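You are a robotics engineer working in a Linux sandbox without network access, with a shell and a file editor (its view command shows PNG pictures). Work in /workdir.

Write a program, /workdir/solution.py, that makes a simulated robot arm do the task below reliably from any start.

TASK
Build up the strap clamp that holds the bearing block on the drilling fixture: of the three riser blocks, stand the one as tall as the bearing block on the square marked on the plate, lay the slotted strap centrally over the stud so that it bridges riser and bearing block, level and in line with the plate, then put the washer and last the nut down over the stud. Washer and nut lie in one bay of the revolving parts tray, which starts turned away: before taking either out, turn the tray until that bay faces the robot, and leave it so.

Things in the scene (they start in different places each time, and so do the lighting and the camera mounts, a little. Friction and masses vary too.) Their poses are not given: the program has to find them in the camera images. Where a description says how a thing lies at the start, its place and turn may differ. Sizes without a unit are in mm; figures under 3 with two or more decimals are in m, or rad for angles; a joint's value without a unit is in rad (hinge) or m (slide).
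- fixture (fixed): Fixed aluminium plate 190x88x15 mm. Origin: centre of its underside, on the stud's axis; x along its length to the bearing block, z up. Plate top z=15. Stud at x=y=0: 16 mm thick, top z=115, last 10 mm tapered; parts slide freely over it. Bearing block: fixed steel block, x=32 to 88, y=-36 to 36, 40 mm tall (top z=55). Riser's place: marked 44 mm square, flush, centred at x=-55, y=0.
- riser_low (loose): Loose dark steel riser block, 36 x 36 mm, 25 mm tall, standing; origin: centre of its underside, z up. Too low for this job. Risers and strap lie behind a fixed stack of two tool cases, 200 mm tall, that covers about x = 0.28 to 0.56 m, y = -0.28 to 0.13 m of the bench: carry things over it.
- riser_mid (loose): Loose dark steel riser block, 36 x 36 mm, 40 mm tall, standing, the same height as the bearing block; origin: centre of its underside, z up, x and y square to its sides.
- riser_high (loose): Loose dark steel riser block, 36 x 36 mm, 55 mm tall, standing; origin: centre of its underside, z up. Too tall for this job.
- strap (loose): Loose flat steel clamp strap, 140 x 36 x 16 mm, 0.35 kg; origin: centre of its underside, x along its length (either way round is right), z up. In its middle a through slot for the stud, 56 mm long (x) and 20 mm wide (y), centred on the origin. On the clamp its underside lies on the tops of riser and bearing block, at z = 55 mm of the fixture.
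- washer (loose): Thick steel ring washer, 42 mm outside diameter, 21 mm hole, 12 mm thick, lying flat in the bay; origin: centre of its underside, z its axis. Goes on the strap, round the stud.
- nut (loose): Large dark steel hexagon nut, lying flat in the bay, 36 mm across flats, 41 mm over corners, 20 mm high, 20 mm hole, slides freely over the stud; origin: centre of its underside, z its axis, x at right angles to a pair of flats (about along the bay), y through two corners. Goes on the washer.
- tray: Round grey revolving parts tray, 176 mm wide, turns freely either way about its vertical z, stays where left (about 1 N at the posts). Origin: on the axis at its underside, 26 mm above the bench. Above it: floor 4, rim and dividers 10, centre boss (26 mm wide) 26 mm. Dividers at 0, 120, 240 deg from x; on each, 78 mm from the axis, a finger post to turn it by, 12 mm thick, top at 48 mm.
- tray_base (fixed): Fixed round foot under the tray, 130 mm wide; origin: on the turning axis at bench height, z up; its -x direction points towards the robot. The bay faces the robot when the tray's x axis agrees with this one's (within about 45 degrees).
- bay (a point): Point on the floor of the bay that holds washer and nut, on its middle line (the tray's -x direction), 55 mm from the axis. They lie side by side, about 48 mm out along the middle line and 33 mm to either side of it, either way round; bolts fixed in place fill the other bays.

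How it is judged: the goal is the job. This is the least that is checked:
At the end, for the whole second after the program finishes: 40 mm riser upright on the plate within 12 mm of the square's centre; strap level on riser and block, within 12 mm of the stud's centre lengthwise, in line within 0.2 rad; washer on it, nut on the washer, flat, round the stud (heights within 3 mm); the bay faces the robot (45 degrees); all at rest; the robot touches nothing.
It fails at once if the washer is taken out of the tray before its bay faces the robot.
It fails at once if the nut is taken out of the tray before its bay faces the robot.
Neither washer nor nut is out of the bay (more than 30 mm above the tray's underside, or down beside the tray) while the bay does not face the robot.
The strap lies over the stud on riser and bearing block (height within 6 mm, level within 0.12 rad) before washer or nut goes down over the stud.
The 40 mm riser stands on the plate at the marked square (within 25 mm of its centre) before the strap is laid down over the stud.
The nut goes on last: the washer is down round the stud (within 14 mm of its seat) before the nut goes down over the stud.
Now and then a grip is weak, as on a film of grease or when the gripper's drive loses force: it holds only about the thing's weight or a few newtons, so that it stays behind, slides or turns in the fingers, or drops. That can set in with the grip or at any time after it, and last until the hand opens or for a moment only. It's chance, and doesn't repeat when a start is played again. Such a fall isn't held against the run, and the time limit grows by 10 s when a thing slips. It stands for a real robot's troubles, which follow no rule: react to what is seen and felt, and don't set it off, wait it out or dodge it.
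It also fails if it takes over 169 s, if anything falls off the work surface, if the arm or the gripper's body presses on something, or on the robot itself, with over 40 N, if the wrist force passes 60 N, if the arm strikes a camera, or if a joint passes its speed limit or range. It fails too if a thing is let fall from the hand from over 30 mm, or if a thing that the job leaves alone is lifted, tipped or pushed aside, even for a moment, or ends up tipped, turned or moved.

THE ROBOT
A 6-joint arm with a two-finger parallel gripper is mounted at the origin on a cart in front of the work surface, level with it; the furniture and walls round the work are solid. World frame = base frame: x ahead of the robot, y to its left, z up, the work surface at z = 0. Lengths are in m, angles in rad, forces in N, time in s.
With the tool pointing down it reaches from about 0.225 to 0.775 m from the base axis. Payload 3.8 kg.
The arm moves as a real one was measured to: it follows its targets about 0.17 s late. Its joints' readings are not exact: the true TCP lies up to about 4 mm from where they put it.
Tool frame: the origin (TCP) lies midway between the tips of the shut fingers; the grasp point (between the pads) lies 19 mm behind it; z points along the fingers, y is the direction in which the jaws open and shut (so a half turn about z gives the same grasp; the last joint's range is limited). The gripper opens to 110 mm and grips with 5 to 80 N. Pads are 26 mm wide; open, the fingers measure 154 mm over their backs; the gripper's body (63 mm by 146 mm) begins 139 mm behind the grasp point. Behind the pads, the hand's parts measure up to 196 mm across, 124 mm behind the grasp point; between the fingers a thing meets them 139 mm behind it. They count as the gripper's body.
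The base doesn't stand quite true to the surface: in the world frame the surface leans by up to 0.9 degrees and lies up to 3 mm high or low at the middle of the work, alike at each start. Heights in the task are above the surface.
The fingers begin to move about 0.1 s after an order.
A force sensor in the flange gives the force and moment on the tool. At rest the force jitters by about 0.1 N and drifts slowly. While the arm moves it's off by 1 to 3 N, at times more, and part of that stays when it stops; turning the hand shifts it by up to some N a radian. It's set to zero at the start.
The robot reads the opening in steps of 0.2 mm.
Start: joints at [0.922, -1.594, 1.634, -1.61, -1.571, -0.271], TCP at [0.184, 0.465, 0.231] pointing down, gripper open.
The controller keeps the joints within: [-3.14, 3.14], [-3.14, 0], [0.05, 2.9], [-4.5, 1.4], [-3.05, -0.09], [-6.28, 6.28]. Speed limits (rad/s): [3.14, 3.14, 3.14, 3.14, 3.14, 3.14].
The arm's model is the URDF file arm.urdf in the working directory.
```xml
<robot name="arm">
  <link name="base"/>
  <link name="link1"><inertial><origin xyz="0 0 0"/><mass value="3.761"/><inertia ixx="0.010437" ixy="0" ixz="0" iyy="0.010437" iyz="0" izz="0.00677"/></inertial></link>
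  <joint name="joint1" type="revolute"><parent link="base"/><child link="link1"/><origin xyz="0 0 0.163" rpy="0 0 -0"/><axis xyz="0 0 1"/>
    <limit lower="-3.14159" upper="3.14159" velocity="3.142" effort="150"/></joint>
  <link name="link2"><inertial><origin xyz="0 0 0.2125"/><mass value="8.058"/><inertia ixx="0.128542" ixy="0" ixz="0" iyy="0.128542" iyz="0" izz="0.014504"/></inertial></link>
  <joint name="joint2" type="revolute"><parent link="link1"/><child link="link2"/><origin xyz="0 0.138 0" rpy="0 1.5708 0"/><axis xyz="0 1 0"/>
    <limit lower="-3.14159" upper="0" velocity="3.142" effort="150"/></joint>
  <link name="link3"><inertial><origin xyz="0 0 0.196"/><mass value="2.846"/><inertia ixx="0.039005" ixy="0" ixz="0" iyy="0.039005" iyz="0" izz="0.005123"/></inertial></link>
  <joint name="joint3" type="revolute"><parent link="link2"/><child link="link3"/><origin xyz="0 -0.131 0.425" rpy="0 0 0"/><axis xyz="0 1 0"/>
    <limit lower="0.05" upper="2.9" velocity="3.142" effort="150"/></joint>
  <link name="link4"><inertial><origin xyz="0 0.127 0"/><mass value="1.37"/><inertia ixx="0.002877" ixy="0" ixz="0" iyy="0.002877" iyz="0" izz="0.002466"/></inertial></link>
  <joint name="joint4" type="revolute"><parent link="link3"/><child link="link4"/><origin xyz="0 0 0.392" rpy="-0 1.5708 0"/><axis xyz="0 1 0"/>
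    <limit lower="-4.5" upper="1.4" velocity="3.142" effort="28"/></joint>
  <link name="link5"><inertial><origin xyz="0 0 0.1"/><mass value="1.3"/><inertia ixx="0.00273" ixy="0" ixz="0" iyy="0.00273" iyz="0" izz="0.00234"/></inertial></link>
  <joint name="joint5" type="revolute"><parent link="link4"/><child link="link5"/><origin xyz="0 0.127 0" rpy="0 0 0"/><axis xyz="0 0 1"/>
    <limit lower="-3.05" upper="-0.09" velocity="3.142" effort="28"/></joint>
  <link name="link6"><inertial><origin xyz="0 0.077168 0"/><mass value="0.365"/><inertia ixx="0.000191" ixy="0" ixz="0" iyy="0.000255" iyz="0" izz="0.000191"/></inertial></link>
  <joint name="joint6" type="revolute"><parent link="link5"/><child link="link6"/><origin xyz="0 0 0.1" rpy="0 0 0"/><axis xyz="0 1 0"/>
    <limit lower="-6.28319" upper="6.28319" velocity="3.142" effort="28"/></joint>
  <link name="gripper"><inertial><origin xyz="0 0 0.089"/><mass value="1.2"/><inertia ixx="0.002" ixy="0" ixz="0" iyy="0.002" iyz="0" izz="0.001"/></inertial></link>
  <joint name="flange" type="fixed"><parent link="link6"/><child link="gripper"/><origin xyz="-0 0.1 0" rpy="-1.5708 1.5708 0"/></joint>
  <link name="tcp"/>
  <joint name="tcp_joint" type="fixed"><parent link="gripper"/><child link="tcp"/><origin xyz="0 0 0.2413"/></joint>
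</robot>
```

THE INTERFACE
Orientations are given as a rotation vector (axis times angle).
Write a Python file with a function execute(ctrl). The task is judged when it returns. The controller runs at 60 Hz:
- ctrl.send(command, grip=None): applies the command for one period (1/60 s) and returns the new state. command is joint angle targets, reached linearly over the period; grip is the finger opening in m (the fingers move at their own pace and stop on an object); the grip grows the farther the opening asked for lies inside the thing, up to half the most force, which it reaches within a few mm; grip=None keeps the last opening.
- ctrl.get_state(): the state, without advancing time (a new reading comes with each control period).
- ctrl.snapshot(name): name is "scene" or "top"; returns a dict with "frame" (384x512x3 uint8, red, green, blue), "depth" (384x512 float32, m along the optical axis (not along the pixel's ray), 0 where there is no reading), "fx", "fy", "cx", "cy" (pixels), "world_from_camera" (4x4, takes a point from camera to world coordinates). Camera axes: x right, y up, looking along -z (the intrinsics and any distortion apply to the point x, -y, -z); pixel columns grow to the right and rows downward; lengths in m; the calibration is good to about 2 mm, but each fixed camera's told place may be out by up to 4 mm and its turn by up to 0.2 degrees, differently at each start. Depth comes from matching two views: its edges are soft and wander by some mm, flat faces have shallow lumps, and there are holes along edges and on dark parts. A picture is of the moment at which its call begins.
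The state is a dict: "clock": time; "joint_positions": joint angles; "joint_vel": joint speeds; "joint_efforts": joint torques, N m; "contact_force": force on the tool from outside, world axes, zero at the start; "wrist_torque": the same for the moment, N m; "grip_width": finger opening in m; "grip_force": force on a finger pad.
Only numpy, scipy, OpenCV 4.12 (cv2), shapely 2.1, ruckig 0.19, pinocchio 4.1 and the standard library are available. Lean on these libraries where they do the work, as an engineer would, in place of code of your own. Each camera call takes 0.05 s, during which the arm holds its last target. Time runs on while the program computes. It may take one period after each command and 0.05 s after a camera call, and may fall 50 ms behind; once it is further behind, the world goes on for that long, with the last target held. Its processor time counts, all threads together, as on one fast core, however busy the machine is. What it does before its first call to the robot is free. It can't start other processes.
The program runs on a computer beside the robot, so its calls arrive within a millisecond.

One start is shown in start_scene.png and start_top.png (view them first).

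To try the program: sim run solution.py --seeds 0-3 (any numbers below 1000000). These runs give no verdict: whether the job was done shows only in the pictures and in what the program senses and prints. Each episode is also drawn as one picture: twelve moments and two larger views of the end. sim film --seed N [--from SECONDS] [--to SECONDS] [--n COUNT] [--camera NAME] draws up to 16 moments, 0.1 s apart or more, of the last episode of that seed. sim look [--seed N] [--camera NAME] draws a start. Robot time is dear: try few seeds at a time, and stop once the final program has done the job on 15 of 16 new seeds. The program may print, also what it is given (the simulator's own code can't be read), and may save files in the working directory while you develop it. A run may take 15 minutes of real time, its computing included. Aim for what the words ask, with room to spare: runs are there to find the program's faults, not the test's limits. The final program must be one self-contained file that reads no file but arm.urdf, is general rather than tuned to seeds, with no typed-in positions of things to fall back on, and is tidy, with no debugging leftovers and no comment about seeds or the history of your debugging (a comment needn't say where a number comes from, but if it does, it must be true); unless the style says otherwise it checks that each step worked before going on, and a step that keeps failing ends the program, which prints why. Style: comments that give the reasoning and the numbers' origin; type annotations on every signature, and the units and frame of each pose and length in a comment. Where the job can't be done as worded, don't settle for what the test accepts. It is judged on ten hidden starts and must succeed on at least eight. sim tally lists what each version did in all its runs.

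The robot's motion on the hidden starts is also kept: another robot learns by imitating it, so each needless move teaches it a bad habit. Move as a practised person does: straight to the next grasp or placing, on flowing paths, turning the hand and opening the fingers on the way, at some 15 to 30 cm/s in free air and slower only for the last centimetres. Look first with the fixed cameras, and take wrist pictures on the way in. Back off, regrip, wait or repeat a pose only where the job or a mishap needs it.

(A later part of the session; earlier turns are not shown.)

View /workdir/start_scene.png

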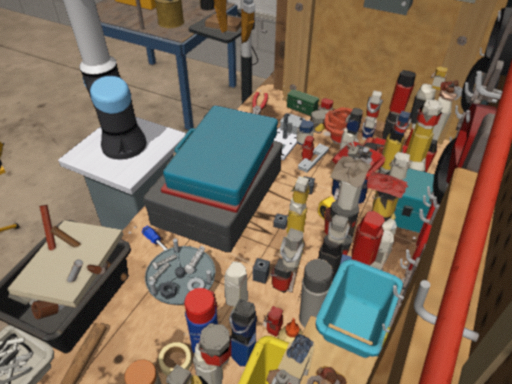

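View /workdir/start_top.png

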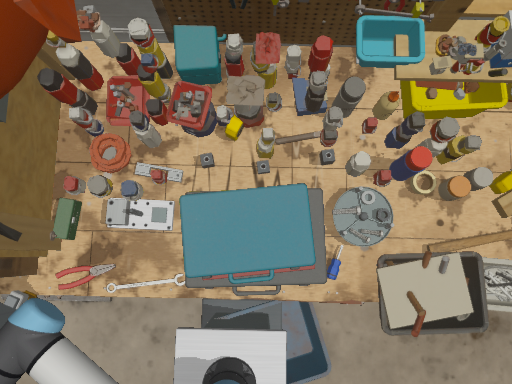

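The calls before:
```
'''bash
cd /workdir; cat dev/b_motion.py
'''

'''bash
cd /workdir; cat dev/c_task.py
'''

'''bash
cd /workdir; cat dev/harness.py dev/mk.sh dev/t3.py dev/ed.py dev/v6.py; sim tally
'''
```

```text


# ---------------------------------------------------------------- room for the hand
# A solid is an upright prism with rounded corners, one row each:
#   centre x, y, yaw, half length, half width, corner radius added round these, z of its top.

def solid(pose: Array, top: float, length: float = 0.0, width: float = 0.0, radius: float = 0.0) -> Array:
    return np.array([pose[0], pose[1], pose[3], length / 2, width / 2, radius, pose[2] + top])


# The panel at the bench's left end is seen from y = 0.5. Things hang on it above both cameras'
# view, so the hand keeps to y < 0.46.
SIDE_WALL = np.array([0.8, 0.66, 0.0, 0.5, 0.2, 0.0, 2.0])


def beside(points: Array, solids: Array) -> Array:
    """Distance in plan of each point from each solid (last axis); negative inside."""
    beyond = np.abs(turned(points[..., None, :2] - solids[:, :2], -solids[:, 2])) - solids[:, 3:5]
    along, across = beyond[..., 0], beyond[..., 1]
    return np.hypot(np.maximum(along, 0), np.maximum(across, 0)) + np.minimum(np.maximum(along, across), 0) - solids[:, 5]


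def clearance(points: Array, solids: Array) -> Array:
    """Least distance of each set of points (..., n, 3) from the solids; negative inside them."""
    return np.maximum(beside(points, solids), points[..., None, 2] - solids[:, 6]).min((-1, -2))


def hand_rotation(yaw: float, pitch: float) -> Array:
    return pin.rpy.rpyToMatrix(np.pi, pitch, yaw)


def hand_outline(opening: float) -> Array:
    """Points on the fingers and the gripper's body, tool frame.

    The fingers are wedges: 8 mm thick at the tip (a guess from pictures, on the safe side), 22 mm
    behind the pad and 43 mm at the root (from the described 154 and 196 mm over their backs).
    """
    points = []
    for back in np.array([0, 10, 22, 36, 50, 67, 87, 110, 143]) * MM:
        thickness = np.interp(back / MM, [0, 38, 110], [8, 22, 43]) * MM
        half_width = 13 * MM if back < 0.12 else 25 * MM
        points += [[x * half_width, side * (opening / 2 + y), -back]
                   for x in (-1, 0, 1) for y in (0, thickness) for side in (-1, 1)]
    body = polygon(rectangle(63, 146), 0)[::2, :2]
    wrist = circle(0, 0, 45, 0)[::8, :2]
    return np.vstack([points] + [np.c_[ring, np.full(len(ring), -back)]
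                                 for ring, back in ((body, 0.158), (body, 0.21), (wrist, 0.4))])


def carried(points: Array, hand_poses: Array) -> Array:
    """Tool-frame points (n, 3) in the world, for each of the hand poses (m, 5)."""
    return np.array([points @ hand_rotation(*pose[3:]).T + pose[:3] for pose in hand_poses])


def smoothstep(share: Array) -> Array:
    return share * share * (3 - 2 * share)


# ---------------------------------------------------------------- moving and feeling
CRUISE_SPEED, ACCELERATION, TURN_RATE = 0.28, 0.9, 1.8   # m/s, m/s^2, rad/s
# The arm is about 10 N/mm stiff and stops late: touching at CREEP_SPEED peaks at some 12 N.
CREEP_SPEED = 0.015
BRAKING = 4.0            # 1/s: speed allowed per metre still to go before a touch is expected
HOVER = 25 * MM          # the straight way down begins this far above the first possible touch
TOUCH_FORCE, KNOCK_FORCE = 3.0, 20.0
# The pads give: the opening reads 2 to 9 mm less than the thing held. Sent SQUEEZE inside it, the
# fingers press with 40 N; a reading GONE inside it means that they are empty.
SQUEEZE, GONE = 18 * MM, 12 * MM
GRASP_GAP, RELEASE_GAP = 12 * MM, 6 * MM   # opening beyond a part's width, coming in and letting go
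FIRM_GRIP = 37.5         # a grip that is going weak shows as less force on the pads than this
# Sideways force at the tips is read from the moment, which is ten times quieter than the force.
MOMENT_ARM = 0.3


class Arm:
    """The robot, commanded in hand poses (arm frame)."""

    def __init__(self, ctrl: Any) -> None:
        self.ctrl = ctrl
        self.model = pin.buildModelFromUrdf("arm.urdf")
        self.data, self.tcp = self.model.createData(), self.model.getFrameId("tcp")
        self.state = ctrl.get_state()
        self.joints = np.array(self.state["joint_positions"])
        frame = self.frame(self.joints)
        self.target = np.r_[frame.translation, np.arctan2(frame.rotation[1, 0], frame.rotation[0, 0]), 0.0]
        self.position = frame.translation     # measured TCP
        self.opening = self.width             # commanded
        self.held_width: float | None = None  # width of the thing that should be between the fingers
        self.weak_ticks = 0                   # periods for which the grip has now been weak
        self.slipped = False                  # it has been weak at some time since the fingers closed
        self.velocity = np.zeros(5)           # of the target
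        self.rest = self.wrench()             # what the sensor reads when nothing is touched

    @property
    def width(self) -> float:
        return float(self.state["grip_width"])

    def frame(self, joints: Array) -> pin.SE3:
        pin.framesForwardKinematics(self.model, self.data, joints)
        return self.data.oMf[self.tcp].copy()

    def wrist_angle(self, pose: Array) -> float:
        """About where the last joint would stand at this hand pose."""
        swing = np.arctan2(pose[1], pose[0]) - np.arctan2(self.target[1], self.target[0])
        return self.joints[5] + swing - (pose[3] - self.target[3])

    def wrench(self) -> Array:
        """Force on the fingertips (world axes), with its level part taken from the moment."""
        moment = self.state["wrist_torque"]
        return np.array([-moment[1] / MOMENT_ARM, moment[0] / MOMENT_ARM, self.state["contact_force"][2]])

    def felt(self, settle: bool) -> Array:
        """Force over the sensor's wandering zero; with `settle`, that zero follows the reading."""
        force = self.wrench() - self.rest
        if settle and np.linalg.norm(force) < KNOCK_FORCE / 2:
            self.rest += force * DT / 0.2
        return force

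    def step(self, pose: Array) -> None:
        """Command the pose for one period."""
        rotation, joints = hand_rotation(*pose[3:]), self.joints
        for _ in range(2):
            frame = self.frame(joints)
            error = np.r_[pose[:3] - frame.translation, pin.log3(rotation @ frame.rotation.T)]
            jacobian = pin.computeFrameJacobian(self.model, self.data, joints, self.tcp, pin.LOCAL_WORLD_ALIGNED)
            joints = joints + np.linalg.solve(jacobian, error)
        if np.any(np.abs(joints - self.joints) > 0.95 * self.model.velocityLimit * DT):
            raise Failure("the way leads out of the arm's reach")
        self.joints, self.velocity, self.target = joints, (pose - self.target) / DT, pose.copy()
        self.state = self.ctrl.send(joints, self.opening)
        self.position = self.frame(np.array(self.state["joint_positions"])).translation
        if self.held_width is not None:
            self.weak_ticks = self.weak_ticks + 1 if self.state["grip_force"] < FIRM_GRIP else 0
            self.slipped |= self.weak_ticks > 1
            if self.width < self.held_width - GONE:
                self.held_width = None
                self.halt()
                raise Mishap("it slipped out of the fingers")

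    def halt(self) -> None:
        for share in np.linspace(0.85, 0, 7)[:, None] * self.velocity * DT:
            self.step(self.target + share)

    def wait(self, seconds: float, until: Callable[[], bool] = lambda: False) -> None:
        for _ in range(round(seconds / DT)):
            self.step(self.target)
            if until():
                break

    def follow(self, path: Array, end_speed: float = 0.0, watch: Callable[[], None] = lambda: None) -> None:
        """Move along the hand poses (n, 5) without stopping; `watch` is called every period."""
        moves = np.diff(path, axis=0)
        keep = np.linalg.norm(moves, axis=1) > 1e-6
        path, moves = path[np.r_[True, keep]], moves[keep]
        if not len(moves):
            return
        # A turn counts as a length, so that the speed limit holds the turning rate too.
        moves = moves * np.r_[1, 1, 1, [CRUISE_SPEED / TURN_RATE] * 2]
        lengths = np.linalg.norm(moves, axis=1)
        bend = np.linalg.norm(np.diff(moves / lengths[:, None], axis=0), axis=1) / (lengths[1:] + lengths[:-1]) * 2
        speed = np.r_[0, np.minimum(CRUISE_SPEED, np.sqrt(1.5 * ACCELERATION / (bend + 1e-9))), end_speed]
        for i, length in enumerate(lengths):
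            speed[i + 1] = min(speed[i + 1], np.sqrt(speed[i] ** 2 + 2 * ACCELERATION * length))
        for i, length in reversed(list(enumerate(lengths))):
            speed[i] = min(speed[i], np.sqrt(speed[i + 1] ** 2 + 2 * ACCELERATION * length))
        times = np.r_[0, np.cumsum(2 * lengths / (speed[1:] + speed[:-1] + 1e-6))]
        ticks = np.linspace(0, times[-1], int(np.ceil(times[-1] / DT)) + 1)[1:]
        limit = KNOCK_FORCE + np.linalg.norm(self.felt(settle=False))
        for pose in np.transpose([np.interp(ticks, times, column) for column in path.T]):
            self.step(pose)
            watch()
            if np.linalg.norm(self.felt(settle=True)) > limit:
                for back in np.linspace(self.target[:3], self.position, 4)[1:]:
                    self.step(np.r_[back, self.target[3:]])
                raise Mishap("the hand knocked against something")

    def shift(self, x: float = 0.0, y: float = 0.0, z: float = 0.0) -> None:
        self.follow(np.linspace(self.target, self.target + [x, y, z, 0, 0], 30))

    def lower(self, lowest: float, slow: Sequence[tuple[float, float]], speed: float = 0.0,
              give_way_above: float = np.inf) -> bool:
        """Go straight down to z = `lowest` at most; true if something stopped the hand first.

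        It creeps through the `slow` ranges of z (top, bottom), where a touch is expected. Above
        `give_way_above` it moves aside when pushed aside, so the stud's taper leads a part into line.
        """
        touched = False
        pressing = stuck = 0   # periods in this contact, and since it last made the hand give way
        gave_way = False
        for _ in range(round(8 / DT)):
            pose = self.target.copy()
            force = self.felt(settle=not touched and self.position[2] > slow[0][0])
            aside = np.linalg.norm(force[:2])
            limit = TOUCH_FORCE + 30 * speed   # the force reading is rougher at speed
            touched |= force[2] > limit or (aside > 2.5 and speed < 0.05)
            # Part of a push from below shows as a sideways force, through friction and leverage.
            push = aside - 0.5 - 0.3 * max(force[2], 0)
            may_give_way = self.position[2] > give_way_above
            yielding = may_give_way and push > 0 and (touched or self.position[2] < slow[0][0])
            if yielding:
                pose[:2] += force[:2] / aside * min(push * 4 * MM, 10 * MM) * DT
            if force[2] > (1.5 if pressing else limit) or (touched and aside > 8) or (pressing and not gave_way):
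                if not pressing:   # take back what the arm still lags behind its target
                    pose[2], gave_way = self.position[2] + 0.02 * speed, False
                pressing, stuck, speed = pressing + 1, 0 if yielding else stuck + 1, 0.0
                gave_way |= yielding or (pressing == 2 and force[2] < 1.5)   # or it was only noise
                if stuck > (10 if may_give_way else 3) or pressing > 60:
                    return True
            else:
                pressing = stuck = 0
                gap = min(max(pose[2] - top, 0) if pose[2] > bottom else np.inf for top, bottom in slow)
                speed = min(speed + ACCELERATION * DT, CREEP_SPEED + BRAKING * gap, 0.15)
                pose[2] = max(pose[2] - speed * DT, min(lowest, pose[2]))
                if self.position[2] < lowest + 1.2 * MM:
                    return False
            self.step(pose)
        return True

    def grip(self, width: float) -> None:
        """Close on a thing of this width, and afresh if the grip does not come firm."""
        for _ in range(3):
            self.opening = max(width - SQUEEZE, 0.0)
            self.wait(0.6, lambda: self.state["grip_force"] > FIRM_GRIP and self.width < width + 1.5 * MM)
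            self.wait(0.05)
            DBG('grip', self.width * 1e3, self.state["grip_force"])
            if not max(width - GONE, 2 * MM) < self.width < width + 6 * MM:
                raise Mishap(f"the fingers closed to {self.width / MM:.0f} mm, not {width / MM:.0f} mm")
            if self.state["grip_force"] > FIRM_GRIP:
                self.held_width, self.weak_ticks, self.slipped = width, 0, False
                return
            print("The grip is weak: gripping afresh")
            self.release(width + GRASP_GAP)
        raise Mishap("the grip stays weak")

    def release(self, opening: float, meanwhile: Callable[[], None] = lambda: None) -> None:
        """Open the fingers, gradually since their backs may meet something nearby.

        `meanwhile` runs while they finish moving.
        """
        self.held_width, before = None, self.wrench()
        for self.opening in np.append(np.arange(self.width, opening, 1.2 * MM), opening):
            self.step(self.target)
            if np.linalg.norm((self.wrench() - before)[:2]) > KNOCK_FORCE / 2:
                break
        meanwhile()
        self.wait(0.4, lambda: self.width > self.opening - 2 * MM)

    def crank(self, centre: Array, angle: float) -> Array:
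        """Lead a held post round `centre` (xy) by `angle`; returns the TCP's track (n, 2).

        The axis is only known to some mm, so the circle's centre gives way to the radial force.
        """
        start, centre, track = self.target.copy(), centre.copy(), []
        z = start[2]
        ticks = round((0.8 + 1.5 * abs(angle) / TURN_RATE) / DT)
        radius = start[:2] - centre
        for turn in angle * smoothstep(np.minimum(np.arange(1, ticks + 12) / ticks, 1)):
            outward = turned(radius, turn) / np.linalg.norm(radius)
            force = self.felt(settle=False)
            if np.linalg.norm(force) > 1.5 * KNOCK_FORCE:
                raise Mishap("the tray does not turn freely")
            centre += outward * (force[:2] @ outward) * 0.8 * MM * DT
            z += force[2] * 0.3 * MM * DT
            self.step(np.r_[centre + turned(radius, turn), z, start[3] + turn, 0.0])
            track.append(self.position[:2])
        return np.array(track)
```

```text


# ---------------------------------------------------------------- the job
ATTEMPTS = 4
ROOM = 8 * MM            # clearance from known solids that a hand pose should have


@dataclass(eq=False)
class Part:
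    name: str
    model: Array
    size: tuple[float, float, float]   # length, width (between the pads), height
    symmetry: float                    # yaw step after which it is gripped alike
    across: float                      # hand yaw, relative to the part's, that puts the pads on its sides
    tip_heights: tuple[float, ...]     # of the fingertips above its underside, best first
    seat: Array                        # pose on the finished clamp
    on_stud: bool
    pose: Array                        # where it lies, or last lay

    @property
    def is_ring(self) -> bool:
        return self.symmetry < np.pi / 2

    def solid(self) -> Array:
        length, width, height = self.size
        return solid(self.pose, height, radius=21 * MM) if self.is_ring else solid(self.pose, height, length, width)


class Job:
    def __init__(self, ctrl: Any) -> None:
        self.ctrl, self.arm = ctrl, Arm(ctrl)
        view = self.look(6)
        side = View([ctrl.snapshot("scene")])
        self.bench = Bench(view, side)
        self.fixture = find_fixture(view, self.bench)
        self.tray, washer, nut = read_tray(view, find_tray(view, self.bench))
        low, riser, high = find_risers(view, side, self.bench, self.tray)
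        self.spare_risers = [solid(pose, height, 36 * MM, 36 * MM) for pose, height in zip((low, high), RISER_HEIGHTS[::2])]
        self.parts = self.riser, self.strap, self.washer, self.nut = [
            Part("riser", riser_model(40 * MM), (36 * MM, 36 * MM, 40 * MM), np.pi / 2, 0, (12 * MM, 22 * MM),
                 on(self.fixture, SQUARE_X, z=PLATE_TOP), False, riser),
            Part("strap", STRAP_MODEL, (140 * MM, 36 * MM, 16 * MM), np.pi, 0, (4 * MM,),
                 on(self.fixture, z=BLOCK_TOP), True, find_strap(view, self.bench, self.fixture)),
            Part("washer", WASHER_MODEL, (42 * MM, 42 * MM, 12 * MM), np.pi / 18, 0, (0.0,),
                 on(self.fixture, z=BLOCK_TOP + 16 * MM), True, washer),
            Part("nut", NUT_MODEL, (36 * MM, 36 * MM, 20 * MM), np.pi / 3, np.pi / 2, (0.0,),
                 on(self.fixture, z=BLOCK_TOP + 28 * MM), True, nut)]
        self.offset = np.zeros(3)        # arm frame minus seen frame, as felt at the tray
        self.stud_offset = np.zeros(3)   # what the stud's taper has shown must be added at the fixture
        self.rim_felt = self.tray_checked = False
        self.held: Part | None = None
        self.grasp = self.arm.target     # hand pose at which the held part was gripped
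        self.tip_height = 0.0            # of the fingertips above the held part's underside
        self.clutter = self.map_clutter()

    def look(self, count: int) -> View:
        return View([self.ctrl.snapshot("top") for _ in range(count)])

    # ------------------------------------------------------------ planning

    def map_clutter(self) -> Array:
        """Heights, on the grid, of all that is not part of the job: grown by 4 mm, and by 16 mm."""
        heights = np.where(self.bench.heights > 20 * MM, self.bench.heights, 0)
        known = np.array([*self.spare_risers, self.riser.solid(), self.strap.solid(), *self.bench.cases,
                          solid(self.tray, 0, radius=78 * MM)])
        heights[beside(GRID, known).min(-1) < 14 * MM] = 0   # with their blurred edges
        heights[beside(GRID, solid(self.fixture, 0, 0.190, 0.088)[None])[..., 0] < 0] = 0
        return np.array([ndimage.maximum_filter(heights, size) for size in (3, 9)])

    def in_clutter(self, points: Array, layer: int) -> Array:
        """How many of each set of points (..., n, 3; arm frame) lie under that layer of the clutter map."""
        return np.sum(points[..., 2] < self.clutter[layer][Bench.cell(points[..., :2] - self.offset[:2])], -1)

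    def solids(self, without: Part | None = None) -> Array:
        """What the hand must keep clear of, arm frame. The first three are wall and cases."""
        fixture, tray = self.fixture, self.tray
        rows = [SIDE_WALL, *self.bench.cases, *self.spare_risers,
                solid(fixture, PLATE_TOP, 0.190, 0.088), solid(fixture, STUD_TOP, radius=8 * MM),
                solid(on(fixture, 60 * MM), BLOCK_TOP, 56 * MM, 72 * MM),
                solid(tray, TRAY_FLOOR, radius=88 * MM), solid(tray, 26 * MM, radius=13 * MM),
                *(solid(on(tray, *POST_RADIUS * unit(a)), POST_TOP, radius=6 * MM) for a in POST_ANGLES),
                *(part.solid() for part in self.parts if part is not without)]
        return np.array(rows) + np.r_[self.offset[:2], 0, 0, 0, 0, self.offset[2]]

    def yaws(self, yaw: float, symmetry: float, near: float) -> Array:
        """All hand yaws equivalent to `yaw`, within half a turn of `near`."""
        return near + wrap(yaw - near + np.arange(0, 2 * np.pi - 1e-6, symmetry))

    def awkwardness(self, poses: Array, opening: float, solids: Array) -> Array:
        """Cost of each hand pose for want of room or reach; 1 is worth a radian of turning."""
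        points = carried(hand_outline(opening), poses)
        room = clearance(points, solids[solids[:, 6] > poses[:, 2].min()])
        # Parts may lie right in among the clutter, so it cannot always be avoided: its cost is capped.
        in_clutter = sum(weight * self.in_clutter(points, layer) for layer, weight in enumerate((1, 0.3)))
        wrist = np.array([self.arm.wrist_angle(pose) for pose in poses])
        reach = np.linalg.norm(carried(np.array([[0, 0, -0.34]]), poses)[:, 0, :2], axis=1)
        return ((np.maximum(ROOM - room, 0) + 5 * np.maximum(2 * MM - room, 0)) / MM + 8 * in_clutter / (in_clutter + 2)
                + 100 * ((np.abs(wrist) > 5.7) | (reach > REACH[1])))

    def placing(self, part: Part, grasp: Array, tip_height: float) -> tuple[Array, float]:
        """Best hand pose for seating a part that is gripped at the hand pose `grasp`, and its cost."""
        seat = part.seat[:3] + self.offset + self.stud_offset + [0, 0, tip_height]
        unturned = grasp[3] + np.arctan2(seat[1], seat[0]) - np.arctan2(grasp[1], grasp[0])
        yaws = self.yaws(unturned, np.pi / 9, unturned) if part.is_ring else self.yaws(part.seat[3], part.symmetry, unturned)
        poses = np.array([np.r_[seat, yaw, grasp[4]] for yaw in yaws])
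        solids = self.solids(part)
        cost = self.awkwardness(poses, part.size[1] + RELEASE_GAP, solids[:3] if part.on_stud else solids) + np.abs(yaws - unturned)
        return poses[np.argmin(cost)], cost.min()

    def grasping(self, part: Part, opening: float, in_bay: bool) -> Array:
        """Best hand pose for gripping a part, with a view to seating it too."""
        arm, base = self.arm, part.pose[:3] + self.offset
        yaws = self.yaws(part.pose[3] + part.across, part.symmetry, arm.target[3])
        # In the tray there is no room for the fingers beside a part: they stay above the rim.
        tips = (TRAY_RIM - TRAY_FLOOR,) if in_bay else part.tip_heights
        # A lean keeps the hand off the tool cases. Rings are gripped too near the tips for that.
        pitches = (0.0,) if part.is_ring else np.radians([0, -8, 8, -16, 16, -24, 24])
        options = list(itertools.product(tips, yaws, pitches))
        poses = np.array([np.r_[base + [0, 0, tip], yaw, pitch] for tip, yaw, pitch in options])
        cost = self.awkwardness(poses, opening, self.solids(part)) + 10 * np.abs(poses[:, 4]) + 200 * (poses[:, 2] - base[2])
        cost += np.abs([arm.wrist_angle(pose) - arm.joints[5] for pose in poses])
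        if in_bay:
            # With the jaws along the bay the inner finger comes down on a divider, and neither
            # can get behind a wall or onto the bolts.
            cost += 30 * np.abs(wrap(poses[:, 3] - self.tray[3] - np.pi / 2, np.pi))
        best = np.argsort(cost)[:1 if part.is_ring else 8]
        DBG('grasp', part.name, cost[best], np.array([self.placing(part, poses[i], options[i][0])[1] for i in best]))
        return poses[min(best, key=lambda i: cost[i] + self.placing(part, poses[i], options[i][0])[1])]

    def arch(self, goal: Array, opening: float) -> tuple[Array, float]:
        """Hand poses up, across and down to `goal`, as low and as round as there is room for,
        and the z up to which they rise straight."""
        start, outline, hang = self.arm.target, hand_outline(opening), 0.0
        if self.held:
            edge, hang = turned(self.held.model[::4, :2], -self.held.across), self.tip_height
            outline = np.vstack([outline, np.c_[edge, np.full(len(edge), -hang)] @ hand_rotation(0, start[4])])
        solids = self.solids(self.held)
        across = np.linalg.norm(goal[:2] - start[:2]) + 1e-9

        def poses(share: Array, z: Any) -> Array:
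            return np.c_[start[:2] + np.outer(share, goal[:2] - start[:2]), z + 0 * share,
                         start[3:] + np.outer(smoothstep(share), goal[3:] - start[3:])]

        def bend(end: int, foot: float) -> tuple[Array, Array]:
            """Shares of the way and heights of the widest clear bend at the start (0) or the end (1)."""
            t = np.linspace(0, 1, 41)
            for width in (0.25, 0.15, 0.1, 0.06, 0.035, 0.02):
                share, z = np.abs(end - t ** 2 * min(width / across, 0.5)), cruise - (cruise - foot) * (1 - t) ** 2
                points = carried(outline, poses(share[::5], z[::5]))
                room = clearance(points, solids)
                in_clutter = self.in_clutter(points, 0)
                if room.min() >= min(room[0] - MM, 20 * MM) and in_clutter.max() <= in_clutter[0]:
                    break
            return share, z

        neighbours = solids[3:][beside(start, solids[3:]) < 50 * MM]
        foot = max([start[2], *(neighbours[:, 6] + hang + 8 * MM)])
        level = carried(outline, poses(np.linspace(0, 1, 24), 0.0))
        # Each point's height on the level stretch, if that lay at z = 0, against what lies under it.
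        under = np.max(np.where(beside(level, solids[1:]) < 20 * MM, solids[1:, 6], 0), -1)
        under = np.maximum(under, self.clutter[1][Bench.cell(level[..., :2])])
        cruise = max(np.max(under - level[..., 2]) + 25 * MM, goal[2] + 25 * MM, foot + (25 * MM if foot > start[2] else 0))
        (up, up_z), (down, down_z) = bend(0, foot), bend(1, goal[2])
        share = np.r_[np.zeros(15), up, np.linspace(up[-1], down[-1], 40), down[::-1]]
        DBG('travel', cruise, foot, up[-1] * across, (1 - down[-1]) * across)
        return poses(share, np.r_[np.linspace(start[2], foot, 15), up_z, np.full(40, cruise), down_z[::-1]]), foot

    # ------------------------------------------------------------ moves

    def travel(self, goal: Array, opening: float | None = None, end_speed: float = 0.0,
               watch: Callable[[], None] = lambda: None) -> None:
        """Go to the hand pose in one arch; an empty hand takes up `opening` on the way."""
        path, foot = self.arch(goal, max(self.arm.width, opening or 0.0))

        def each_period() -> None:
            if opening is not None and self.arm.position[2] > foot - 5 * MM:
                self.arm.opening = opening
            watch()

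        self.arm.follow(path, end_speed, each_period)

    def come_in(self, pose: Array, first_touch: float, opening: float | None = None,
                watch: Callable[[], None] = lambda: None) -> float:
        """Travel to above the hand pose, still sinking on arrival; returns that speed."""
        arm, speed = self.arm, CREEP_SPEED + BRAKING * HOVER
        if np.linalg.norm(pose[:2] - arm.target[:2]) < 2 * MM and np.allclose(pose[3:], arm.target[3:], atol=0.01):
            if opening is not None:   # already over the spot, after a mishap
                arm.release(opening)
                arm.shift(z=max(pose[2] + 2 * MM - arm.target[2], 0))
                arm.wait(0.15)
                arm.rest = arm.wrench()
            return 0.0
        self.travel(np.r_[pose[:2], first_touch + HOVER, pose[3:]], opening, speed, watch)
        return speed

    def step_aside(self) -> View:
        """Draw the arm back towards its base, out of the top camera's way, and look."""
        arm = self.arm
        self.travel(np.r_[0.28 * arm.target[:2] / np.linalg.norm(arm.target[:2]), 0.23, arm.target[3], 0.0])
        arm.wait(0.2)
        return self.look(6)

    # ------------------------------------------------------------ the tray

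    def tray_error(self) -> float:
        """The turn that would make the bay face the robot's base."""
        return wrap(np.arctan2(self.tray[1], self.tray[0]) - self.tray[3])

    def crank_tray(self) -> None:
        arm, opening = self.arm, 38 * MM   # wide, as the two frames are not yet tied together
        centre = self.tray[:3] + self.offset
        z = centre[2] + 32 * MM            # above all that lies in the tray
        error, options = self.tray_error(), []
        for post, turn in itertools.product(self.tray[3] + POST_ANGLES, (error, error - np.copysign(2 * np.pi, error))):
            # The jaws close along the post's circle: that way the tray just turns to suit them.
            sweep = np.linspace(0, turn, 10)
            for yaw in self.yaws(post, np.pi, arm.target[3]):
                arc = np.c_[centre[:2] + POST_RADIUS * unit(post + sweep), z + 0 * sweep, yaw + sweep, 0 * sweep]
                cost = (self.awkwardness(arc, opening, self.solids()[:3]).max() + 3 * abs(turn)
                        + abs(arm.wrist_angle(arc[0]) - arm.joints[5]))
                options.append((cost, arc[0], turn))
        _, pose, turn = min(options, key=lambda option: option[0])
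        if arm.lower(z, [(z, -np.inf)], self.come_in(pose, centre[2] + POST_TOP, opening)):
            raise Mishap("the fingers landed on something beside the post")
        arm.grip(12 * MM)
        track = arm.crank(centre[:2], turn)
        arm.release(22 * MM)
        self.tray[3] += turn
        fit = optimize.least_squares(lambda c: np.linalg.norm(track - c[:2], axis=1) - c[2], np.r_[centre[:2], POST_RADIUS])
        DBG('crank', turn, (fit.x[:2] - self.tray[:2]) * 1e3, fit.x[2] * 1e3, np.std(fit.fun) * 1e3)
        # A short or uneven arc (the post slid in the fingers) says too little about the axis.
        if abs(turn) > 1 and np.std(fit.fun) < 0.5 * MM:
            self.offset[:2] = fit.x[:2] - self.tray[:2]

    def check_tray(self, view: View) -> None:
        self.tray, self.washer.pose, self.nut.pose = read_tray(view, self.tray)
        DBG('tray error', self.tray_error())
        self.tray_checked = abs(self.tray_error()) < np.radians(20)

    def turn_tray(self, and_look: bool) -> None:
        """Turn the bay to the robot. Without `and_look` the camera's check is left for later."""
        for _ in range(ATTEMPTS):
            try:
                self.crank_tray()
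                if not and_look:
                    return
            except Mishap as mishap:
                print(f"tray: {mishap}")
                self.arm.release(38 * MM)
            self.check_tray(self.step_aside())
            if self.tray_checked:
                return
        raise Failure("the tray's bay could not be turned to the robot")

    # ------------------------------------------------------------ the parts

    def pick(self, part: Part, attempt: int) -> None:
        arm, (_, width, height) = self.arm, part.size
        opening = width + GRASP_GAP + min(attempt, 2) * 3 * MM
        in_bay = np.linalg.norm(part.pose[:2] - self.tray[:2]) < 88 * MM and part.is_ring
        pose = self.grasping(part, opening, in_bay)
        z, base = pose[2], part.pose[2] + self.offset[2]
        speed = self.come_in(pose, base + height, opening)
        if part.is_ring and not (in_bay and self.rim_felt):
            # The washer stands only 6 mm above the rim, about the error in the heights. So the
            # fingertips feel for the rim (or for whatever a dropped ring lies on).
            if not arm.lower(z - 9 * MM, [(z + 5 * MM, -np.inf)], speed) or arm.position[2] > z + 8 * MM:
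                raise Mishap("the fingertips did not touch down where they should")
            error = arm.position[2] + 0.6 * MM - z   # they give by that much before the touch is felt
            DBG('rim', error * 1e3)
            if in_bay:
                self.offset[2], self.rim_felt = self.offset[2] + error, True
            self.tip_height = z - base + 0.4 * MM
            arm.step(np.r_[pose[:2], z + error + 0.4 * MM, pose[3:]])
            arm.wait(0.05)
        else:
            z += (0.4 if part is self.washer else 2) * MM * in_bay
            if arm.lower(z, [(z + 2 * MM, -np.inf)], speed):
                DBG('pick touched', (arm.position[2] - z) * 1e3)
                if arm.position[2] > base + height - 4 * MM:
                    raise Mishap("the fingers landed on something")
                arm.shift(z=1 * MM)
            self.tip_height = arm.target[2] - base
        arm.grip(width)
        self.held, self.grasp = part, arm.target.copy()

    def refuge(self) -> tuple[Array, float]:
        """The nearest place to put the held part down (hand pose), and how far off it is.

        That is where it came from, or the upper tool case's lid.
        """
        hand, lid = self.arm.target, self.solids()[2]
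        inset = lid[3:5] - self.held.size[0] / 2 - 15 * MM
        xy = lid[:2] + turned(np.clip(turned(hand[:2] - lid[:2], -lid[2]), -inset, inset), lid[2])
        places = [self.grasp, np.r_[xy, lid[6] + self.tip_height, hand[3:]]]
        ways = [np.linalg.norm(p[:2] - hand[:2]) + abs(p[2] - hand[2]) * (2 if p[2] > hand[2] else 0.5) for p in places]
        return places[np.argmin(ways)], min(ways)

    def let_go(self, meanwhile: Callable[[], None] = lambda: None) -> None:
        arm, part = self.arm, self.held
        part.pose = np.r_[arm.target[:3] - self.offset - [0, 0, self.tip_height], arm.target[3] - part.across]
        self.held = None
        arm.release(part.size[1] + RELEASE_GAP, meanwhile)

    def place(self, part: Part) -> None:
        arm = self.arm
        pose, _ = self.placing(part, self.grasp, self.tip_height)
        seat, tip = pose[2], pose[2] + self.fixture[2] + STUD_TOP - part.seat[2]

        def mind_the_grip() -> None:
            to_go = np.linalg.norm(pose[:2] - arm.target[:2]) + 0.5 * abs(arm.target[2] - tip)
            if arm.weak_ticks > 5 and self.refuge()[1] < to_go:
                arm.halt()
                raise Mishap("the grip went weak")

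        speed = self.come_in(pose, tip if part.on_stud else seat + 25 * MM, watch=mind_the_grip)
        # In a weak grip the part may hang lower than it did.
        slow = [(seat + (15 if arm.slipped else 3) * MM, -np.inf)]
        if part.on_stud:
            slow.insert(0, (tip + (8 if arm.slipped else 2) * MM, tip - TAPER))
        give_way_above = seat + 4 * MM if part.on_stud else np.inf
        touched = arm.lower(seat - 8 * MM, slow, speed, give_way_above)
        if part.on_stud:
            # Should the hole have missed the taper and stand on the stud's end, try round about.
            angles = np.radians([0, 180, 60, 240, 120, 300]) if part.is_ring else np.radians([90, 270])
            for aside in (radius * unit(pose[3] + angle) for radius in (6 * MM, 11 * MM) for angle in angles):
                if arm.position[2] < tip - TAPER or arm.weak_ticks:
                    break
                DBG('search', aside * 1e3, (arm.position - pose[:3]) * 1e3)
                arm.shift(z=3 * MM)
                arm.shift(*(pose[:2] + aside - arm.target[:2]))
                arm.wait(0.1)
                arm.rest = arm.wrench()
                touched = arm.lower(seat - 8 * MM, [(arm.target[2], tip - TAPER), slow[1]], 0.0, give_way_above)
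        above = arm.position[2] - seat
        DBG('place', part.name, touched, (arm.position - pose[:3]) * 1e3, arm.target)
        strayed = np.linalg.norm(arm.position[:2] - pose[:2])
        if above > 22 * MM or strayed > 14 * MM:   # too high to let go, or beside the stud
            raise Mishap("it does not go down to its seat")
        if part.on_stud and not arm.slipped:
            self.stud_offset[:2] += arm.target[:2] - pose[:2]
        # The stud keeps a ring in its place even if it has slid in the fingers.
        sure = above < 5 * MM if part.is_ring else touched and abs(above) < 4 * MM and not arm.slipped
        # The arm is now well clear of the tray: the time to look at that.
        self.let_go(lambda: self.check_tray(self.look(1)) if part is self.strap and not self.tray_checked else None)
        if not sure:
            raise Mishap("it may not be properly seated")
        part.pose[:3] = part.seat[:3]

    def set_down(self) -> None:
        arm, part, (pose, _) = self.arm, self.held, self.refuge()
        arm.lower(pose[2] - 3 * MM, [(pose[2] + 6 * MM, -np.inf)], self.come_in(pose, pose[2]))
        if arm.position[2] > pose[2] + 30 * MM:
            raise Failure(f"there is no place to put the {part.name} down")
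        self.let_go()
        part.pose[2] = pose[2] - self.offset[2] - self.tip_height

    def feel_on_stud(self, part: Part) -> bool:
        """Close the fingers where a ring belongs on the stud; true if it lies there."""
        arm, width = self.arm, part.size[1]
        arm.release(width + GRASP_GAP)
        z = part.seat[2] + self.offset[2] + 5 * MM
        if arm.lower(z, [(z + 3 * MM, -np.inf)]):
            return False
        arm.grip(width)
        arm.release(width + RELEASE_GAP)
        part.pose[:3] = part.seat[:3]
        return True

    def locate(self, part: Part, view: View) -> None:
        """Find a part that was dropped or put down: where it last lay, or where something is new."""
        others = self.solids(part)[1:] - np.r_[self.offset[:2], 0, 0, 0, 0, self.offset[2]]
        supports = others[others[:, 3] + others[:, 5] > 15 * MM]
        things = np.array([*self.spare_risers, *(other.solid() for other in self.parts if other is not part)])
        turns = np.arange(0, part.symmetry, 0.2 if part.size[0] < 0.1 else 0.1)
        guesses = [part.pose, part.seat] if part is self.strap else [part.pose]
        for point in newcomers(view, self.bench, 12):
            tops = supports[(beside(point, supports) < 5 * MM) & (supports[:, 6] < point[2] + 5 * MM), 6]
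            top = max([self.bench.z(point[:2]), *tops])
            guesses.append(np.r_[point[:2], top, 0.0])
        fits = []
        for guess in guesses:
            pose, _ = view.fit(part.model[::3], guess, 18 * MM, turns)
            if part is self.strap:   # the depth shows its two ends rather than its middle
                pose, _ = max((view.fit(part.model[::3], on(pose, x), 6 * MM) for x in np.linspace(-0.06, 0.06, 9)),
                              key=lambda fit: fit[1])
            if not np.any((beside(pose, things) < 0) & (things[:, 6] > pose[2] + 5 * MM)):
                fits.append(view.fit(part.model, pose, 3 * MM))
        DBG('located', np.array(sorted(f[1] for f in fits)[::-1]))
        if not fits:
            raise Failure(f"the {part.name} is lost")
        part.pose = best_fit(f"lost {part.name}", fits, 0.42 if part is self.riser else 0.2)

    def recover(self, part: Part, gripped: bool) -> bool:
        """After a mishap, get the hand empty and find the part; true if it lies on its seat."""
        arm = self.arm

        def over(xy: Array, within: float) -> bool:
            return bool(np.linalg.norm(arm.target[:2] - xy) < within)

        # Where the slip came right at lift-off, the part lies as it did and needs no new look.
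        lifting = gripped and over(self.grasp[:2], 2 * MM) and arm.position[2] < self.grasp[2] + 25 * MM
        try:
            if arm.held_width is not None:
                self.set_down()
            self.held = None
            if gripped and part.is_ring and over(part.seat[:2] + self.offset[:2], 12 * MM) and self.feel_on_stud(part):
                return True
        except Mishap as mishap:
            print(f"{part.name}: {mishap}")
            if arm.held_width is not None:
                raise Failure(f"the {part.name} can be neither seated nor put down") from mishap
        self.held = None
        if lifting:
            return False
        arm.release(max(arm.width, part.size[1] + RELEASE_GAP))
        self.locate(part, self.step_aside())
        error = part.pose - part.seat
        aligned = part.is_ring or abs(wrap(error[3], part.symmetry)) < 0.1
        return bool(np.linalg.norm(error[:2]) < 6 * MM and abs(error[2]) < 8 * MM and aligned)

    def mount(self, part: Part) -> None:
        for attempt in range(ATTEMPTS):
            gripped = False
            try:
                self.pick(part, attempt)
                gripped = True
                self.place(part)
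                return
            except Mishap as mishap:
                print(f"{part.name}: {mishap}")
                if self.recover(part, gripped):
                    return
        raise Failure(f"the {part.name} could not be put in place in {ATTEMPTS} attempts")

    def run(self) -> None:
        self.turn_tray(and_look=False)
        self.mount(self.riser)
        self.mount(self.strap)
        if not self.tray_checked:
            self.check_tray(self.step_aside())
        if not self.tray_checked:
            self.turn_tray(and_look=True)
        self.mount(self.washer)
        self.mount(self.nut)
        clear = self.fixture[2] + self.offset[2] + STUD_TOP + 25 * MM
        self.arm.shift(z=max(clear - self.arm.target[2], 0))
        self.arm.wait(0.3)


def execute(ctrl: Any) -> None:
    cv2.setNumThreads(1)
    try:
        Job(ctrl).run()
    except (Failure, Mishap) as reason:
        print(f"Stopped: {reason}")
```

```text


import pickle as _pk, time as _time
np.set_printoptions(precision=3, suppress=True, linewidth=200)
_EV=[]
def DBG(*a):
    _EV.append((_C.t,a))
    if a[0] not in ('opts','risers','fixture','strap','tray','bay with washer and nut','travel','riser','grip'): print('%.1f'%_C.t,*[x if isinstance(x,(str,bool)) else np.round(x,3) for x in a])
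class _W:
    t=0
    def __init__(s,c): s.c=c;s.log=[];s.pics=[]
    def get_state(s): return s.c.get_state()
    def send(s,q,g=None):
        g=_inject(s,g)
        s.n=getattr(s,'n',0)+1
        st=s.c.send(q,g);s.t=st['clock'];s.log.append((np.array(q),g,st));return st
    def snapshot(s,n):
        p=s.c.snapshot(n);s.pics.append((s.t,n,p));return p
def _inject(s,g): return g
_execute=execute
def execute(ctrl):
    global _C
    _C=_W(ctrl)
    try: _execute(_C)
    finally:
        try:_C.snapshot('top');_C.snapshot('scene')
        except BaseException:pass
        w=[l[2]['clock'] for i,l in enumerate(_C.log) if i>12 and 2<l[2]['grip_force']<37.5 and all(k[1]==l[1] for k in _C.log[i-12:i]) and _C.log[i-1][2]['grip_force']>=37.5]
        print('weak at',w)
        name='data/run_%d.pkl'%(_time.time_ns()//1000000%100000000);print(name)
        _pk.dump((_C.log,_C.pics,_EV),open(name,'wb'))
cat dev/a_percept.py dev/b_motion.py dev/c_task.py dev/harness.py > dev/run.py
import pickle,time,sys,glob
import numpy as np
np.set_printoptions(precision=2,suppress=True,linewidth=250)
E={}
def DBG(n,*a):E[n]=a
exec(open('dev/a_percept.py').read()+open('dev/b_motion.py').read())
cv2.setNumThreads(1)
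for i in range(0,60):
    st,o=pickle.load(open(f'data/s{i}.pkl','rb'));E.clear();t=time.process_time()
    try:
        v=View([x['top'] for x in o]);sv=View([o[0]['scene']]);b=Bench(v,sv)
        f=find_fixture(v,b);s=find_strap(v,b,f);tr,w,n=read_tray(v,find_tray(v,b));r=find_risers(v,sv,b,tr)
        m,od=E['misfit'];c=lambda p:sum(m[p[j],j] for j in range(3));mar=min(c(p) for p in itertools.permutations(range(3)) if p[1]!=od[1])-c(od)
        R=E['risers'][0]
        print(i,'%.2fs'%(time.process_time()-t),E['possible'][0],'S',s[:2],'%.2f'%E['strap'][1],np.sort(E['opts'][0])[-2:],'R',R[:4,0],R[2,1:],R[3:4,1:].ravel(),'mid',od[1],'margin %.1f'%mar,np.array([E['w%d'%k][0] for k in od]).round(),*[E['w%d'%k][1][1] for k in od])
    except Failure as e:print(i,e,E)
def edit(f,*pairs):
    s=open(f).read()
    for a,b in zip(pairs[::2],pairs[1::2]):
        assert s.count(a)==1,(s.count(a),a)
        s=s.replace(a,b)
    open(f,'w').write(s)
def between(f,a,b,new):
    s=open(f).read();i=s.index(a);j=s.index(b,i);open(f,'w').write(s[:i]+new+s[j:])
import pickle,cv2,numpy as np,sys
R=[]
for i in sys.argv[1:]:
    st,o=pickle.load(open(f'data/s{i}.pkl','rb'))
    a=cv2.resize(o[0]['top']['frame'][115:215,110:390,::-1],None,fx=4.5,fy=4.5,interpolation=cv2.INTER_CUBIC);cv2.putText(a,i,(10,30),0,1,(0,0,255),2)
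    b=cv2.resize(o[0]['scene']['frame'][165:315,205:345,::-1],None,fx=3,fy=3,interpolation=cv2.INTER_CUBIC)
    R.append(np.hstack([a,b]))
cv2.imwrite('pics/a.png',np.vstack(R[:4]));cv2.imwrite('pics/b.png',np.vstack(R[4:]))
version 1, dev/cap.py: 12 runs, on seeds 0-11; peak wrist force 0 N, highest fall 0 mm, largest shift of a thing to be left alone 0 mm
version 2, dev/e1.py: 1 runs, on seeds 0; peak wrist force 50 N, highest fall 0 mm, largest shift of a thing to be left alone 0 mm
version 3, dev/e1.py: 1 runs, on seeds 0; peak wrist force 11 N, highest fall 0 mm, largest shift of a thing to be left alone 0 mm
version 4, dev/run.py: 1 runs, on seeds 0; peak wrist force 4 N, highest fall 0 mm, largest shift of a thing to be left alone 0 mm
version 5, dev/run.py: 1 runs, on seeds 0; peak wrist force 12 N, highest fall 0 mm, largest shift of a thing to be left alone 0 mm
version 6, dev/run.py: 6 runs, on seeds 1-6; peak wrist force 60 N, highest fall 45 mm, largest shift of a thing to be left alone 0 mm
version 7, dev/run.py: 1 runs, on seeds 5; peak wrist force 60 N, highest fall 0 mm, largest shift of a thing to be left alone 0 mm
version 8, dev/run2.py: 1 runs, on seeds 0; peak wrist force 8 N, highest fall 0 mm, largest shift of a thing to be left alone 0 mm
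version 9, dev/run.py: 8 runs, on seeds 3-10; peak wrist force 61 N, highest fall 0 mm, largest shift of a thing to be left alone 0 mm
version 10, dev/run.py: 8 runs, on seeds 5-6,11-16; peak wrist force 61 N, highest fall 4 mm, largest shift of a thing to be left alone 0 mm
version 11, dev/cap.py: 48 runs, on seeds 12-59; peak wrist force 0 N, highest fall 0 mm, largest shift of a thing to be left alone 0 mm
The program as it stands hasn't run.
```

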